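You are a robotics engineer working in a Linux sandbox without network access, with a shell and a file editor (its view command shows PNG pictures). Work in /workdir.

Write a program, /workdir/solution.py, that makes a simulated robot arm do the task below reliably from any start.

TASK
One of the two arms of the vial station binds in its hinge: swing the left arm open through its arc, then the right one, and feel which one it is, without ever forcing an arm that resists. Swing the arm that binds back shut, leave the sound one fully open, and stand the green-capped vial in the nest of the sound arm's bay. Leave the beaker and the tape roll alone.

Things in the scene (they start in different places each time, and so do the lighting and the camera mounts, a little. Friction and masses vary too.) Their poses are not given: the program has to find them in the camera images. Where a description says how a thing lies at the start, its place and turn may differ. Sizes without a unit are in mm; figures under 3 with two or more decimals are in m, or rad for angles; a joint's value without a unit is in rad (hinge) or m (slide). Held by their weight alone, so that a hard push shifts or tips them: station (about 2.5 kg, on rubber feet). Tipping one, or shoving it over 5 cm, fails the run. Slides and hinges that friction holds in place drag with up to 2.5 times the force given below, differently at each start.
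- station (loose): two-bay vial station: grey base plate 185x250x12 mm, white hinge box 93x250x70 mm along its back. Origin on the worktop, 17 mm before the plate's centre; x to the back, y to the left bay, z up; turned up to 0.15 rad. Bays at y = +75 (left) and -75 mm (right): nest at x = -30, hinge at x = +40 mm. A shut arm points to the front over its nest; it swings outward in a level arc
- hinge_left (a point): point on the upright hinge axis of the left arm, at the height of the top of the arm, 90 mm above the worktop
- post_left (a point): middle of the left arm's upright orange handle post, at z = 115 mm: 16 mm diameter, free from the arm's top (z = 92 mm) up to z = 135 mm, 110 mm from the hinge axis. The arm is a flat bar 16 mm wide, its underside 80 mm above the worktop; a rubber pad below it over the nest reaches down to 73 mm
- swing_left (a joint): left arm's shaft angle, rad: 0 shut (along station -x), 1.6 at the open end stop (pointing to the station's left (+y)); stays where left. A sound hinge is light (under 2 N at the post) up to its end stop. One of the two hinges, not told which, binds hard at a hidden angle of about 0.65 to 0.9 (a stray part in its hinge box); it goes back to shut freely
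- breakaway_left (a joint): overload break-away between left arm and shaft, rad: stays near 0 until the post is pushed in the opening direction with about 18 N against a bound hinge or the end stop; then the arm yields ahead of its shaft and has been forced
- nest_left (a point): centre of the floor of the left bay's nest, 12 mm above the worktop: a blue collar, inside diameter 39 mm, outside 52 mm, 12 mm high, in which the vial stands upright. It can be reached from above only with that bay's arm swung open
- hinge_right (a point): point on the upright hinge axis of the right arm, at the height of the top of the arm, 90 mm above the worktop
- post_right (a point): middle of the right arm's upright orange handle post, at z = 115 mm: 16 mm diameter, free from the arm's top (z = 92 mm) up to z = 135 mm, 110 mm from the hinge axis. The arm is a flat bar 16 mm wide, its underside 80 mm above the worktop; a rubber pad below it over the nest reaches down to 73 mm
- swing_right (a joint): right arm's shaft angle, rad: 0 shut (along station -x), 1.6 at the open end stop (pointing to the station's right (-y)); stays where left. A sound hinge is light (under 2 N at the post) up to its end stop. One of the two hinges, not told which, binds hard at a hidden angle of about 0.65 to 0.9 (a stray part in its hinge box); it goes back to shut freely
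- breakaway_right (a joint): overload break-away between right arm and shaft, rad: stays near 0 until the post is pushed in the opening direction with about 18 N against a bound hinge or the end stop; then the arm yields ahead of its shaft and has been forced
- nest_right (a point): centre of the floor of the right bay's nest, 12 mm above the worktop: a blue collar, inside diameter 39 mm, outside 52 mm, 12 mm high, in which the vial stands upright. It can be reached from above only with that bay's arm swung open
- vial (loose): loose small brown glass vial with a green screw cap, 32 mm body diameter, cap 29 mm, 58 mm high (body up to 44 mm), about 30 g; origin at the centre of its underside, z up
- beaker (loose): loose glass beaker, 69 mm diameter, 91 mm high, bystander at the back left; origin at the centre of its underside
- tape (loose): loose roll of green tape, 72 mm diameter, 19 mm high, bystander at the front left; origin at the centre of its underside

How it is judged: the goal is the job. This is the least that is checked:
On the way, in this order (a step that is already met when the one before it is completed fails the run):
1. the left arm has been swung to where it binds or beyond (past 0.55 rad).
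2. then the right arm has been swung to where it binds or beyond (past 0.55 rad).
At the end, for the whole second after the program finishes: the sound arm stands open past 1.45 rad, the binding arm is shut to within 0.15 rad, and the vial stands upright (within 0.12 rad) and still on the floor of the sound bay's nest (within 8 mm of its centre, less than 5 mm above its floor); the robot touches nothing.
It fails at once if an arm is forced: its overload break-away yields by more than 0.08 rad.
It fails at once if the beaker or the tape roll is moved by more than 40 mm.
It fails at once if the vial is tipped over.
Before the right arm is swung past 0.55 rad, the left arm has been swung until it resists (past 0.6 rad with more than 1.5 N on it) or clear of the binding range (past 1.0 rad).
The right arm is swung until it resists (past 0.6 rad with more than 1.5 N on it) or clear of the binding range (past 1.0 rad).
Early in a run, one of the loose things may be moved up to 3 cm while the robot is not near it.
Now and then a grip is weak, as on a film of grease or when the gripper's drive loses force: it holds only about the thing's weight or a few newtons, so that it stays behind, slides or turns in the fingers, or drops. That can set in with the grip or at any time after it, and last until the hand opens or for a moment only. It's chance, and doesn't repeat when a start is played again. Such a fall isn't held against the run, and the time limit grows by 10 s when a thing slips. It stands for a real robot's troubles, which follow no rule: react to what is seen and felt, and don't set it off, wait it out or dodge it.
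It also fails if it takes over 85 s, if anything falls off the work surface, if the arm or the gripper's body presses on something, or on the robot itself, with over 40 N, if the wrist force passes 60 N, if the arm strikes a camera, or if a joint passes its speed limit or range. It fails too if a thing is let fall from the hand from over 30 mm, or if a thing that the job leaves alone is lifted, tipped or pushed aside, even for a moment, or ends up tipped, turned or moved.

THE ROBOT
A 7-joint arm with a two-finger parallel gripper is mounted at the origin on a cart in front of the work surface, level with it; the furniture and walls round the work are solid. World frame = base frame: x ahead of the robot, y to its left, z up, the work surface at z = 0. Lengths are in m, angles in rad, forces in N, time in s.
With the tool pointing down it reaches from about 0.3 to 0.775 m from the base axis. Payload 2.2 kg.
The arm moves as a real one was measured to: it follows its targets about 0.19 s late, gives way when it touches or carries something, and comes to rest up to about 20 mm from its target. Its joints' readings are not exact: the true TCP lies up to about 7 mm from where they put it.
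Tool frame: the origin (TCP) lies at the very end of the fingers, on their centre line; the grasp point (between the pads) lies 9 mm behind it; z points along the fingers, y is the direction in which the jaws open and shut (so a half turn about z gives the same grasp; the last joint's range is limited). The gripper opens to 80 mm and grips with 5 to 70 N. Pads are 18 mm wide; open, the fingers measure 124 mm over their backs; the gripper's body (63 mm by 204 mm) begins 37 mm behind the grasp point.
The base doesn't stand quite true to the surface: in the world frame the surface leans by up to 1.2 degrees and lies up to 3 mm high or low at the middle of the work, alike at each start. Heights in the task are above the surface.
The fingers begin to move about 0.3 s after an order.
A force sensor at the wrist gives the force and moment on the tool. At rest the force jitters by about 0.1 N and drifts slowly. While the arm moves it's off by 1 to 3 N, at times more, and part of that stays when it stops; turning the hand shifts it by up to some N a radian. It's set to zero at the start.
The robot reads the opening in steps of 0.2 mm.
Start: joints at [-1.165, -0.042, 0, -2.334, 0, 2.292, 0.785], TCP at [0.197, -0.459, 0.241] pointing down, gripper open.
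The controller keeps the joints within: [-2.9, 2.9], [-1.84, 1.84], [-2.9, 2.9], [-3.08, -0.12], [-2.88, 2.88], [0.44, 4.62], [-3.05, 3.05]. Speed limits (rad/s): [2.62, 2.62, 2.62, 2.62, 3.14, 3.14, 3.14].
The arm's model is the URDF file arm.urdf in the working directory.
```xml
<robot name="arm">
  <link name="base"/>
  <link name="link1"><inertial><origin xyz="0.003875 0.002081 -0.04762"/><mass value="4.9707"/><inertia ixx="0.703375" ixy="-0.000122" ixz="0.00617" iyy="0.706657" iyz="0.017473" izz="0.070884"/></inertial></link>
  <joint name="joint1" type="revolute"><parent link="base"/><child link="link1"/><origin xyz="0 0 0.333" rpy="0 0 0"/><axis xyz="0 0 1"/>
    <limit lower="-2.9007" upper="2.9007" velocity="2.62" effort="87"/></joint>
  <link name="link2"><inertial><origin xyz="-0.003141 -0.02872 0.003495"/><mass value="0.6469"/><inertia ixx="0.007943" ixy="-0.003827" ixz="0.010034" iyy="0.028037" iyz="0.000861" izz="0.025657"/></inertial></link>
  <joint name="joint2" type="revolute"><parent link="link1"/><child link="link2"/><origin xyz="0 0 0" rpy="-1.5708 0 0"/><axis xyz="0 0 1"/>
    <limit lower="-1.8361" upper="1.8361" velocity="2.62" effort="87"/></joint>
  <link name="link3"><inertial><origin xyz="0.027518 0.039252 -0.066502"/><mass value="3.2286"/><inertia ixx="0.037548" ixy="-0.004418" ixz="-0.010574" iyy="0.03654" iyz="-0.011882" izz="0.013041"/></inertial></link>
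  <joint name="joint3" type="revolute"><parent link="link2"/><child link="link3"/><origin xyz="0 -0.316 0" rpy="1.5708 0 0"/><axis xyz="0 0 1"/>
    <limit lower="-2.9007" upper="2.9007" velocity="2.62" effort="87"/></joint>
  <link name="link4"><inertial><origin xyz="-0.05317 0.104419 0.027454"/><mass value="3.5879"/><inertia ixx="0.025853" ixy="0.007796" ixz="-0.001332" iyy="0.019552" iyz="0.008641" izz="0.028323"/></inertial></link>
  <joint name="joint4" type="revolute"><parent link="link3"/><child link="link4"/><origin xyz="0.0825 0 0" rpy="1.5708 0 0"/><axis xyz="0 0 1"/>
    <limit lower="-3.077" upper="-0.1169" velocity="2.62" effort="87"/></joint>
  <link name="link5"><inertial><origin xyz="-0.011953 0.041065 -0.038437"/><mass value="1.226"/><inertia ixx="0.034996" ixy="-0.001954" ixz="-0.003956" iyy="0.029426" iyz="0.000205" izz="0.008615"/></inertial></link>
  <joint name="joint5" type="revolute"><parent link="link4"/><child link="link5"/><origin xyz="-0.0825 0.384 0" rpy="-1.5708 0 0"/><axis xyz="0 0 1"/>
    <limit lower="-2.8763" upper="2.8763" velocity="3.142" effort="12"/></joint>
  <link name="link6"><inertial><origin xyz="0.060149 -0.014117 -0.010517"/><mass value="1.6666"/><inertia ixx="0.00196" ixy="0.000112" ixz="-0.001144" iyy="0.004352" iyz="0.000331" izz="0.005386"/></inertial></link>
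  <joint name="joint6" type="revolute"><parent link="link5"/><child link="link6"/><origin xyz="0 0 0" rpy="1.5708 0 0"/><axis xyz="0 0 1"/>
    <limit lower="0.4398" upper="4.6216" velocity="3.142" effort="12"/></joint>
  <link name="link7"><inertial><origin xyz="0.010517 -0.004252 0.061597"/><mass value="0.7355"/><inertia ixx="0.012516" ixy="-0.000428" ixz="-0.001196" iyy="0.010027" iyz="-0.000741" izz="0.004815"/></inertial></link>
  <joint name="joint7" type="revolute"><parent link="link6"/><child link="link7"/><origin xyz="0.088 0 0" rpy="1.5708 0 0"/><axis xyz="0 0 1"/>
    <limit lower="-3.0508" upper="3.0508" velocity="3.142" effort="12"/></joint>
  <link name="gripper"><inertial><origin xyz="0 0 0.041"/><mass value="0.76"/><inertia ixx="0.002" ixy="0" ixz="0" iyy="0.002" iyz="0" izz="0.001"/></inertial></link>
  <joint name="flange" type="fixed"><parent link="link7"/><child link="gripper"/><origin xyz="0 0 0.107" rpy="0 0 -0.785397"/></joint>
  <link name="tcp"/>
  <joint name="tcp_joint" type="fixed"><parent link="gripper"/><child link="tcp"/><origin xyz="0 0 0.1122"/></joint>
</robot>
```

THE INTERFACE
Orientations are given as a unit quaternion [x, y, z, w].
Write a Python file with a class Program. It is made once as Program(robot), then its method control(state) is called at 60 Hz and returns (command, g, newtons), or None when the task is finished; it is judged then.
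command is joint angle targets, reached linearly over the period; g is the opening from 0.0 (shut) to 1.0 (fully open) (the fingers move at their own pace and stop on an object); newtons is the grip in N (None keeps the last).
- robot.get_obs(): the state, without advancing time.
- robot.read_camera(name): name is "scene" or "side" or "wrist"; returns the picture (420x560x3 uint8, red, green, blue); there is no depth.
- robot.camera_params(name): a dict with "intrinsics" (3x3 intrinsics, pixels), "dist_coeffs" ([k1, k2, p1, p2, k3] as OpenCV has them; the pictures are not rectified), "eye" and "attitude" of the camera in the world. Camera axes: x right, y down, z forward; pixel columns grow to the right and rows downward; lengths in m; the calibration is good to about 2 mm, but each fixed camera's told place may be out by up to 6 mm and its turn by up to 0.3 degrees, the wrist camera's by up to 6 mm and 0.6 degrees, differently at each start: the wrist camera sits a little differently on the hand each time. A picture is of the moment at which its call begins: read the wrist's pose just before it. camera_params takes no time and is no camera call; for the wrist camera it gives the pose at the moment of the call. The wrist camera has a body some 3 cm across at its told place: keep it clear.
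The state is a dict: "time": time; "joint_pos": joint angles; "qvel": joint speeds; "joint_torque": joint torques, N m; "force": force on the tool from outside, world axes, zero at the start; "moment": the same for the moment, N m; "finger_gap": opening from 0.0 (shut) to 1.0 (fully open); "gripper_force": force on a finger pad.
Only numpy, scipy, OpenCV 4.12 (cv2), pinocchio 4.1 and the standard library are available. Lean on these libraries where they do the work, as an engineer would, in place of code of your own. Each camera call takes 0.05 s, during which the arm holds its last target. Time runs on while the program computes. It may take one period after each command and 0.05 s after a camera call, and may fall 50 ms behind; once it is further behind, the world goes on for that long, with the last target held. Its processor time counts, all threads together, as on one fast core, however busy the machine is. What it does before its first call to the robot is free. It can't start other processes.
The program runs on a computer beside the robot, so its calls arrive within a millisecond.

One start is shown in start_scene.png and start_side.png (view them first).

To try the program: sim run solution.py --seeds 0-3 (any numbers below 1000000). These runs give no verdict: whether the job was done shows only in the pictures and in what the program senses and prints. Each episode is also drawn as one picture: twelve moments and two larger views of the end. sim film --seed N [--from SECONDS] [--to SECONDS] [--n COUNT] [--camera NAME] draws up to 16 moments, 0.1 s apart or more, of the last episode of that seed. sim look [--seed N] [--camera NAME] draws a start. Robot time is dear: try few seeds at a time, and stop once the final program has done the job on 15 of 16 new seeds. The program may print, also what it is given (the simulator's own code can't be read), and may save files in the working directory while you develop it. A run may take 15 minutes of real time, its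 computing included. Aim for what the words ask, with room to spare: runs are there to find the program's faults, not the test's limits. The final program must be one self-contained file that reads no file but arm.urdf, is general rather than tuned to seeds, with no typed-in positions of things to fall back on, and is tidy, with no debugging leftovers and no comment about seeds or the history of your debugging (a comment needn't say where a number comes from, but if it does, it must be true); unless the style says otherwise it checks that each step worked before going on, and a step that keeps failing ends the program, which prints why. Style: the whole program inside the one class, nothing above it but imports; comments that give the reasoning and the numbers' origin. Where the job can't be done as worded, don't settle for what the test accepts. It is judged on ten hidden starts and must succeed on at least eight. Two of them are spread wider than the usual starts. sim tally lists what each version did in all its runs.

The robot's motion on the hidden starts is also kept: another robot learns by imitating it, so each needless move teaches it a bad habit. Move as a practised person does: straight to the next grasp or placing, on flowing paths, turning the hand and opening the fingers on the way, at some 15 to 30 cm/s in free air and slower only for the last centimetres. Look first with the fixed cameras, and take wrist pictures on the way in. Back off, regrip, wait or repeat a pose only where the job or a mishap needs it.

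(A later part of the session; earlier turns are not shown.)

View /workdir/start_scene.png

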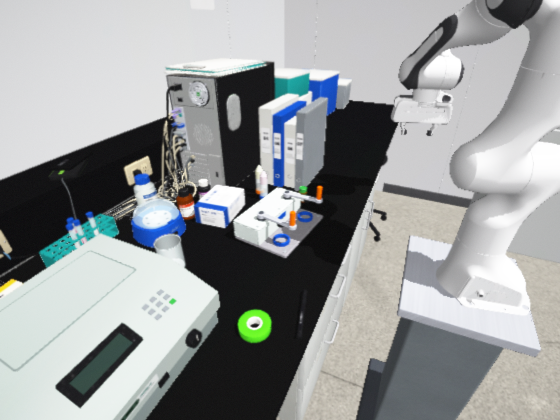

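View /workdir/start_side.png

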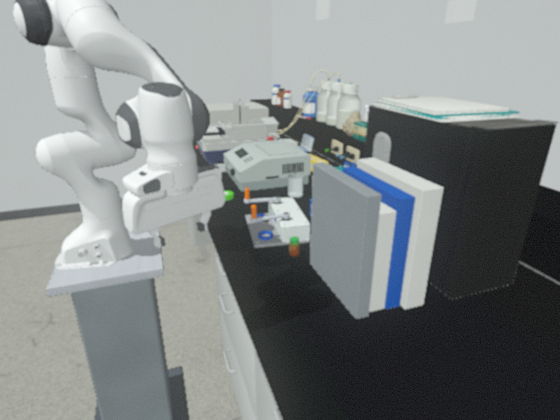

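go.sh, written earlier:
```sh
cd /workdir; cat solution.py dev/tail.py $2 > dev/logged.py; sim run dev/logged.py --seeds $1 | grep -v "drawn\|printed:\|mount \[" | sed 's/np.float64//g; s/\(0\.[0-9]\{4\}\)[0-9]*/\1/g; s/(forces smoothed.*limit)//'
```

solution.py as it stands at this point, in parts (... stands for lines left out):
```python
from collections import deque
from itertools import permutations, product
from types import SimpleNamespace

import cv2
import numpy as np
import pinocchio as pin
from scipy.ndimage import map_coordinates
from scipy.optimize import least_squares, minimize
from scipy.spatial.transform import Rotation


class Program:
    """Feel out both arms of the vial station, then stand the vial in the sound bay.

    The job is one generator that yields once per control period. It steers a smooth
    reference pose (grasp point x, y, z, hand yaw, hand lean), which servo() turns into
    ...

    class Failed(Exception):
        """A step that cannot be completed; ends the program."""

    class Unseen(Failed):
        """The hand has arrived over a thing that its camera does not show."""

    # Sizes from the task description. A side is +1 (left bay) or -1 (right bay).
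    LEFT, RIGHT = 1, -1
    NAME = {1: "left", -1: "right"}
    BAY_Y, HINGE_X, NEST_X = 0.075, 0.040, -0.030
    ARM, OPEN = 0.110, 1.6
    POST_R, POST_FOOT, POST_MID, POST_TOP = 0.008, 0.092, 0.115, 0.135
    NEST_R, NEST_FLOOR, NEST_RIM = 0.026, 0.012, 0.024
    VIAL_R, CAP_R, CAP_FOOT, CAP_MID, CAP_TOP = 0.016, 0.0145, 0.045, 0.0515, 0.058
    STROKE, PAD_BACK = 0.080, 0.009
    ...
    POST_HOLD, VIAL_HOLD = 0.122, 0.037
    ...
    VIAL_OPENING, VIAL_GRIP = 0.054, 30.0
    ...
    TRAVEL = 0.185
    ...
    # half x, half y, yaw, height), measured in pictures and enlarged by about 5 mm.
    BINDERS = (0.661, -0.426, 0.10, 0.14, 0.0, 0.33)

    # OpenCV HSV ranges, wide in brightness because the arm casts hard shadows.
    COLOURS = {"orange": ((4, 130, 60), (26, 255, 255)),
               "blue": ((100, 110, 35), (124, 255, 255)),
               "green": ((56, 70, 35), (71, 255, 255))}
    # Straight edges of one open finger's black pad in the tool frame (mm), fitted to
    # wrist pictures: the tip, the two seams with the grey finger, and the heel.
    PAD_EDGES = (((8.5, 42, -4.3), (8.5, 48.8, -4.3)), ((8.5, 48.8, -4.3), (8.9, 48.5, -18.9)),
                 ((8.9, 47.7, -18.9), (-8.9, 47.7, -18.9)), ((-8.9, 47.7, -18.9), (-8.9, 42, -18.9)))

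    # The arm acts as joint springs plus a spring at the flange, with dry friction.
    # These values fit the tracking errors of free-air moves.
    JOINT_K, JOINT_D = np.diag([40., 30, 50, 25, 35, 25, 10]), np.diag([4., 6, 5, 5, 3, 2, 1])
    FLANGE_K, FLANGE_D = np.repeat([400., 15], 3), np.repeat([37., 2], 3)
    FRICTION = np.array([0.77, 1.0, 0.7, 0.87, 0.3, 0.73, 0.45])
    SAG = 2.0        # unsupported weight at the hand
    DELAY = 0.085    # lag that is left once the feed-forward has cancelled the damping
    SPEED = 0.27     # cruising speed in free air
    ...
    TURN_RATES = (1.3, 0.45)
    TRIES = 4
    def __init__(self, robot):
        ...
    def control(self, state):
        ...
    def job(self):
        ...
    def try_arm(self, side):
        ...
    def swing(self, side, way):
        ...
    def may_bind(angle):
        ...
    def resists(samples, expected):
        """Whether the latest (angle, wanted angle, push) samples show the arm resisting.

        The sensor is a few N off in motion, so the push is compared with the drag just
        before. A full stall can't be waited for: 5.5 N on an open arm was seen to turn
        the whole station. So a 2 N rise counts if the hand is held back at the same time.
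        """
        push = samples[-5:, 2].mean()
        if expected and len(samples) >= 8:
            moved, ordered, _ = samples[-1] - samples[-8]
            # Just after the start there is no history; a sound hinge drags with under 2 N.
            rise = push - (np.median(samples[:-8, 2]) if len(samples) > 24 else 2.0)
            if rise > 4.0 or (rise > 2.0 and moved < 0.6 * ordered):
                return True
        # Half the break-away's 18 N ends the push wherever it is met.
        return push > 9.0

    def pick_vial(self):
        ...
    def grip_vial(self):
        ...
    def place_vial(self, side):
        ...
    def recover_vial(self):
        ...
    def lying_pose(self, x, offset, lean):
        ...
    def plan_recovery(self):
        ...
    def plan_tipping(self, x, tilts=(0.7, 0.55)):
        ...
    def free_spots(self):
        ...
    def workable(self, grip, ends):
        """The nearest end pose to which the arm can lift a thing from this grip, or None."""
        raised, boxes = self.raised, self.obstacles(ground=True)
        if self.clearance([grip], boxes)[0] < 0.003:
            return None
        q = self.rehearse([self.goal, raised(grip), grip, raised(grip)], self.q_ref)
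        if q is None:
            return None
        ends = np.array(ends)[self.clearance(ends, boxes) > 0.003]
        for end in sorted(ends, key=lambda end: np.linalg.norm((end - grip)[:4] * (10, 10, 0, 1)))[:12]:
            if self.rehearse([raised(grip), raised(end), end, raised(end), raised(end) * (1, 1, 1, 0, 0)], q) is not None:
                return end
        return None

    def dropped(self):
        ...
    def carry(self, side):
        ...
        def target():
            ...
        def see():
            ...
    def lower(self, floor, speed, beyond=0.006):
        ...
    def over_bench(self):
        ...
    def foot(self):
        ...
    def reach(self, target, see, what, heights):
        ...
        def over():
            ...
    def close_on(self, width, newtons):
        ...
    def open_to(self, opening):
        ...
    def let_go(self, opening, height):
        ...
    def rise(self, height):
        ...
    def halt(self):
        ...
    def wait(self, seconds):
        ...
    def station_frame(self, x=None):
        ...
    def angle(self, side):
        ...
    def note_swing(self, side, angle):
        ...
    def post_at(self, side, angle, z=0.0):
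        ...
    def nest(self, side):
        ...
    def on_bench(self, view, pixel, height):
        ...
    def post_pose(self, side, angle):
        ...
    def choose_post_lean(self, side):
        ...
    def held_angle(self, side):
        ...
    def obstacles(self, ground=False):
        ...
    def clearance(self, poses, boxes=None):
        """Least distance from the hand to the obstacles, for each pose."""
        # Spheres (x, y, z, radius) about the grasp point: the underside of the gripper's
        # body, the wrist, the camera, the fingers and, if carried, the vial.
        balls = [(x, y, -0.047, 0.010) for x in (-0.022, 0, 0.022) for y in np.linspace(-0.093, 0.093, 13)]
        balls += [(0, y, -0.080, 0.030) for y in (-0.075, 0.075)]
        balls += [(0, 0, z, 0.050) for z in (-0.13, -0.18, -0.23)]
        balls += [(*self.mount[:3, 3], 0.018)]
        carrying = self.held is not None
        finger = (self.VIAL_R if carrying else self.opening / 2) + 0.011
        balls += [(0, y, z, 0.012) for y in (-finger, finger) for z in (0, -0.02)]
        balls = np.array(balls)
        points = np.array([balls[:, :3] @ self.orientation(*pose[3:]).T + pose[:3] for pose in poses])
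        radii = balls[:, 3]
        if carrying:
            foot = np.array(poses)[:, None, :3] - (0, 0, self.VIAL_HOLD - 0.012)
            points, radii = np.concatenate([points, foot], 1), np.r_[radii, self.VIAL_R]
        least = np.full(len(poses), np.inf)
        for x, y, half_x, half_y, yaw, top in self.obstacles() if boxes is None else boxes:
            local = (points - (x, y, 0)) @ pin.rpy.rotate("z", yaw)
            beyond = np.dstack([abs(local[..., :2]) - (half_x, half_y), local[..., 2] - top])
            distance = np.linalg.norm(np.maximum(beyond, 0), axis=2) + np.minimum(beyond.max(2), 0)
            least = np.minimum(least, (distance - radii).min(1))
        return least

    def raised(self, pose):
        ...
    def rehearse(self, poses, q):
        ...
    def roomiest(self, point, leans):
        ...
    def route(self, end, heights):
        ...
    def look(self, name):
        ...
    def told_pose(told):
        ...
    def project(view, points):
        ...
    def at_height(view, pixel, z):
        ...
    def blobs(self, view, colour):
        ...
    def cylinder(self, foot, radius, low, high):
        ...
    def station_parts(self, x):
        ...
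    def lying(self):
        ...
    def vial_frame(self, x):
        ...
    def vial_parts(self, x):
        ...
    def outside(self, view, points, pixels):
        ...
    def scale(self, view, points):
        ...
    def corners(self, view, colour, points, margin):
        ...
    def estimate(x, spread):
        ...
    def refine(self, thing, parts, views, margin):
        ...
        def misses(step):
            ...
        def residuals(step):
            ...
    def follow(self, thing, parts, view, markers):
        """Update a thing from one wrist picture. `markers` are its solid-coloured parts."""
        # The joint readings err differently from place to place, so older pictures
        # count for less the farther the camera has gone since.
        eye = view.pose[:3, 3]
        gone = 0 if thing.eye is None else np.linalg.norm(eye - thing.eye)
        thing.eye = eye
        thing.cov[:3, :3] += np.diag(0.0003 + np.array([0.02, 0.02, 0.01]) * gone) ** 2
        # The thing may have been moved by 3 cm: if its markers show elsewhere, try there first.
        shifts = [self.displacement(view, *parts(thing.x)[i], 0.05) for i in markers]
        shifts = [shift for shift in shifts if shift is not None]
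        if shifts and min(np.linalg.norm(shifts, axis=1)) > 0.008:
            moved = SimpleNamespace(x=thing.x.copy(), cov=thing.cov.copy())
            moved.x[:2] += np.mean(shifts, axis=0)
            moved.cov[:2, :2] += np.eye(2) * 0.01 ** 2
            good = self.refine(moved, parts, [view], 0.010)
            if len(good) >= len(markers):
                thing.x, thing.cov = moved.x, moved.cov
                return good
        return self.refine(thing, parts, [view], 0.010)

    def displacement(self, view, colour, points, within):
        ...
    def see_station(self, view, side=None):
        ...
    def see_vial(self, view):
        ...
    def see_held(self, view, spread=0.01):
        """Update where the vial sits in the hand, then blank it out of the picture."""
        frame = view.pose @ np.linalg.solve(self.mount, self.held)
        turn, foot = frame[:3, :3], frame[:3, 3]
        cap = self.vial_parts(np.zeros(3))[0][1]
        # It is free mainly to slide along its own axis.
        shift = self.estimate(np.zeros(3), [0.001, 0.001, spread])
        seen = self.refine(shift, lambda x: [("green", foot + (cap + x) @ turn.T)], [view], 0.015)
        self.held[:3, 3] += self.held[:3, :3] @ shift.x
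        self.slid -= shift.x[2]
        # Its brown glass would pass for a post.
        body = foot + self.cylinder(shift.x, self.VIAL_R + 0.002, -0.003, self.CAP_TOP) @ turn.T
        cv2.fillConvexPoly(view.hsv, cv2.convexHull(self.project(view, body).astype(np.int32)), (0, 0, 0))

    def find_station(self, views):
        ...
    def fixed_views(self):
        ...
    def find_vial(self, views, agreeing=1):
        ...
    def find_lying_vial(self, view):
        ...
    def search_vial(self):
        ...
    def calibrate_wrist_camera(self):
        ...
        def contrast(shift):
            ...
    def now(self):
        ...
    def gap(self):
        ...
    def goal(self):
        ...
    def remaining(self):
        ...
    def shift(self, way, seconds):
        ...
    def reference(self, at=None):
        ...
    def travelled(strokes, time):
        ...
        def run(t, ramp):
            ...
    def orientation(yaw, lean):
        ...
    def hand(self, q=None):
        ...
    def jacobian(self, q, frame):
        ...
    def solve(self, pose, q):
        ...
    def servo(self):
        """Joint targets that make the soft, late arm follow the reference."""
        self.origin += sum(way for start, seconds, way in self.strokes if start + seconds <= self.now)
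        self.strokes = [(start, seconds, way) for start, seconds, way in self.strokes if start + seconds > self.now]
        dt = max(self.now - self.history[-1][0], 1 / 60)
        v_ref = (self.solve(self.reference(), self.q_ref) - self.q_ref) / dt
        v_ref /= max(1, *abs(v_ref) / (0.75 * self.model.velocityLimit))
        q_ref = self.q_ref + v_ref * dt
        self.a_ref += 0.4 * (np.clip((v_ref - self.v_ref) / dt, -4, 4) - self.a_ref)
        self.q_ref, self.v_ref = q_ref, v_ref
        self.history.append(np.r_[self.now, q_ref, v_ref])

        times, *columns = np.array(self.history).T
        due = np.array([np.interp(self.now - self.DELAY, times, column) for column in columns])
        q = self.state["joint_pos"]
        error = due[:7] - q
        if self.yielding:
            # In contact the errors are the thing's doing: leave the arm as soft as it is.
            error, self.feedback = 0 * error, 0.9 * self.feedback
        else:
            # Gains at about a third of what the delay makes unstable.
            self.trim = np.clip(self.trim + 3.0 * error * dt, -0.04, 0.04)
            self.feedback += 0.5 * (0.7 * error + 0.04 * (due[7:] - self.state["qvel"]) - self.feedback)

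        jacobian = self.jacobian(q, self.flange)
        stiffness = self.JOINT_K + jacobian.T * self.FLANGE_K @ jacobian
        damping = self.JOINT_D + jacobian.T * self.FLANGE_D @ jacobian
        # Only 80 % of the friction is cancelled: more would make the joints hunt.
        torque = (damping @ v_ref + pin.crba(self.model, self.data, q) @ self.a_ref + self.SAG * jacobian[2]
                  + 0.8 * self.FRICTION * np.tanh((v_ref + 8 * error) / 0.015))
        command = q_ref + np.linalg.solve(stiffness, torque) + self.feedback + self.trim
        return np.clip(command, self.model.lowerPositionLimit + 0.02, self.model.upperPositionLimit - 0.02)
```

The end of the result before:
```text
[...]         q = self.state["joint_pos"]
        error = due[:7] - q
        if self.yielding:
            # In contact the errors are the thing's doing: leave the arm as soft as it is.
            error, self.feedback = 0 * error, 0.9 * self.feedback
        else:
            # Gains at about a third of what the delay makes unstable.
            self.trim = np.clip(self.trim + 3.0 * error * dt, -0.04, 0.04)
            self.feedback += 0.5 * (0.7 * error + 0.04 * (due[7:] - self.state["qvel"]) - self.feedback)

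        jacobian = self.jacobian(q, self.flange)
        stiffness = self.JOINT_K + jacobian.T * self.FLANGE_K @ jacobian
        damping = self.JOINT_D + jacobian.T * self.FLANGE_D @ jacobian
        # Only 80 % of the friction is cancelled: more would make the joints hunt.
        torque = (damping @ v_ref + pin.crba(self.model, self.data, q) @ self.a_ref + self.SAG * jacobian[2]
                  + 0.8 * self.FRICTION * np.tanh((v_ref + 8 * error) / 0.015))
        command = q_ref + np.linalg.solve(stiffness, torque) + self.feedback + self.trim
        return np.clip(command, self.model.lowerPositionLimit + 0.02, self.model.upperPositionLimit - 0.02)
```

```bash
cd /workdir && grep -n "Rotation" solution.py; cat > dev/e14.py <<'EOF'
s = open('solution.py').read()
def rep(a, b):
    global s
    assert s.count(a) == 1, (a, s.count(a))
    s = s.replace(a, b)
rep("from scipy.spatial.transform import Rotation\n", "")
rep("        seen = self.refine(shift, lambda", "        self.refine(shift, lambda")
rep("""            if self.rehearse([raised(grip), raised(end), end, raised(end), raised(end) * (1, 1, 1, 0, 0)], q) is not None:
""", """            there_and_away = [raised(grip), raised(end), end, raised(end), raised(end) * (1, 1, 1, 0, 0)]
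            if self.rehearse(there_and_away, q) is not None:
""")
rep("""A full stall can't be waited for: 5.5 N on an open arm was seen to turn
        the whole station. So a 2 N rise counts if the hand is held back at the same time.""",
"""A full stall can't be waited for, as some 5 N on an open arm can turn the
        whole station. So a 2 N rise counts if the hand is held back at the same time.""")
rep("# Gains at about a third of what the delay makes unstable.", "# The gains are kept low because of the arm's delay.")
rep("more would make the joints hunt.", "overdoing it could make the joints hunt.")
rep('"""Least distance from the hand to the obstacles, for each pose."""', '"""Least distance from the hand to the boxes (by default the obstacles), for each pose."""')
rep("""    # Sizes from the task description. A side is +1 (left bay) or -1 (right bay).
""", """    # Sizes from the task description; the cap's lower edge is read from pictures.
    # A side is +1 (left bay) or -1 (right bay).
""")
rep("""    # Straight edges of one open finger's black pad in the tool frame (mm), fitted to
    # wrist pictures: the tip, the two seams with the grey finger, and the heel.""",
"""    # Straight edges of one open finger's black pad in the tool frame (mm), from the stated
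    # pad size and wrist pictures: the tip, the two seams with the grey finger, and the heel.""")
rep('''"""Update a thing from one wrist picture. `markers` are its solid-coloured parts."""''',
    '''"""Update a thing from one wrist picture; returns the indices of the parts seen.

        `markers` are the indices of its solid-coloured parts, by which it is found if moved.
        """''')
open('solution.py','w').write(s)
EOF
python3 dev/e14.py && awk 'length>120' solution.py; python3 -m pyflakes solution.py 2>&1 | head; cat dev/go.sh dev/drop.py dev/tail.py dev/ends.py
```

```text
10:from scipy.spatial.transform import Rotation
cd /workdir; cat solution.py dev/tail.py $2 > dev/logged.py; sim run dev/logged.py --seeds $1 | grep -v "drawn\|printed:\|mount \[" | sed 's/np.float64//g; s/\(0\.[0-9]\{4\}\)[0-9]*/\1/g; s/(forces smoothed.*limit)//'

Logged = Program
class Program(Logged):
    """Fault injection: open the fingers once in mid-carry."""
    t_held=None; fired=False
    def control(s,st):
        r=super().control(st)
        if s.held is not None and s.t_held is None:
            s.t_held=s.now+0.15+1.3*(abs(s.station.x[0]*1e4)%1)
        if r is not None and s.t_held and s.now>s.t_held and not s.fired:
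            if s.held is None: s.fired=True
            return r[0],0.5,r[2]
        return r
    def dropped(s):
        return bool(s.t_held and not s.fired and s.now>s.t_held and s.gap>0.037) or super().dropped()

import pickle, time, copy
Base = Program
class Program(Base):
    def __init__(s, robot):
        s.L=[]; s.P=[]; s.tag=int(time.time()*1e6)
        np.set_printoptions(precision=4,suppress=True,linewidth=170)
        super().__init__(robot)
    def look(s,name):
        v=super().look(name); s.P.append(dict(name=name,t=s.now-.05,pose=v.pose.copy(),matrix=v.matrix,lens=v.lens,image=v.image,gap=s.gap,mount=s.mount.copy())); return v
    def refine(s,thing,parts,views,margin):
        b=thing.x.copy(); t=time.process_time(); g=super().refine(thing,parts,views,margin)
        s.P[-1].setdefault('fits',[]).append(dict(before=b,x=thing.x.copy(),sd=np.sqrt(np.diag(thing.cov)),good=g,parts=parts(thing.x),cpu=time.process_time()-t,kind=parts.__name__)); return g
    def swing(s,side,way):
        r=yield from super().swing(side,way); print('  t=%.1f swing'%s.now,side,way,r); return r
    def control(s,st):
        try: r=super().control(st)
        except Exception:
            import traceback; print(traceback.format_exc()); r=None
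        s.L.append(dict(s.state,ref=s.reference(),hand=s.hand(),cmd=r,y=s.yielding))
        if r is None: pickle.dump((s.L,s.P),open('/workdir/dev/run_%d.pkl'%s.tag,'wb')); print('tag',s.tag)
        return r
import cv2,glob,numpy as np,os,sys
n=int(sys.argv[1]); fs=sorted(glob.glob('/workdir/pics/film_*'),key=os.path.getmtime)[-n:]; fs=sorted(fs,key=lambda f:int(f.split('_')[-1][:-4])); print(fs)
W=[cv2.resize(cv2.imread(f)[675:],None,fx=.8,fy=.8,interpolation=cv2.INTER_AREA) for f in fs]
for w,f in zip(W,fs): cv2.putText(w,f.split('_')[-1][:-4],(200,25),0,.8,(0,0,255),2)
if n%2: W.append(0*W[0])
cv2.imwrite('/workdir/dev/a.png',np.vstack([np.hstack(W[i:i+2]) for i in range(0,n,2)]))
```

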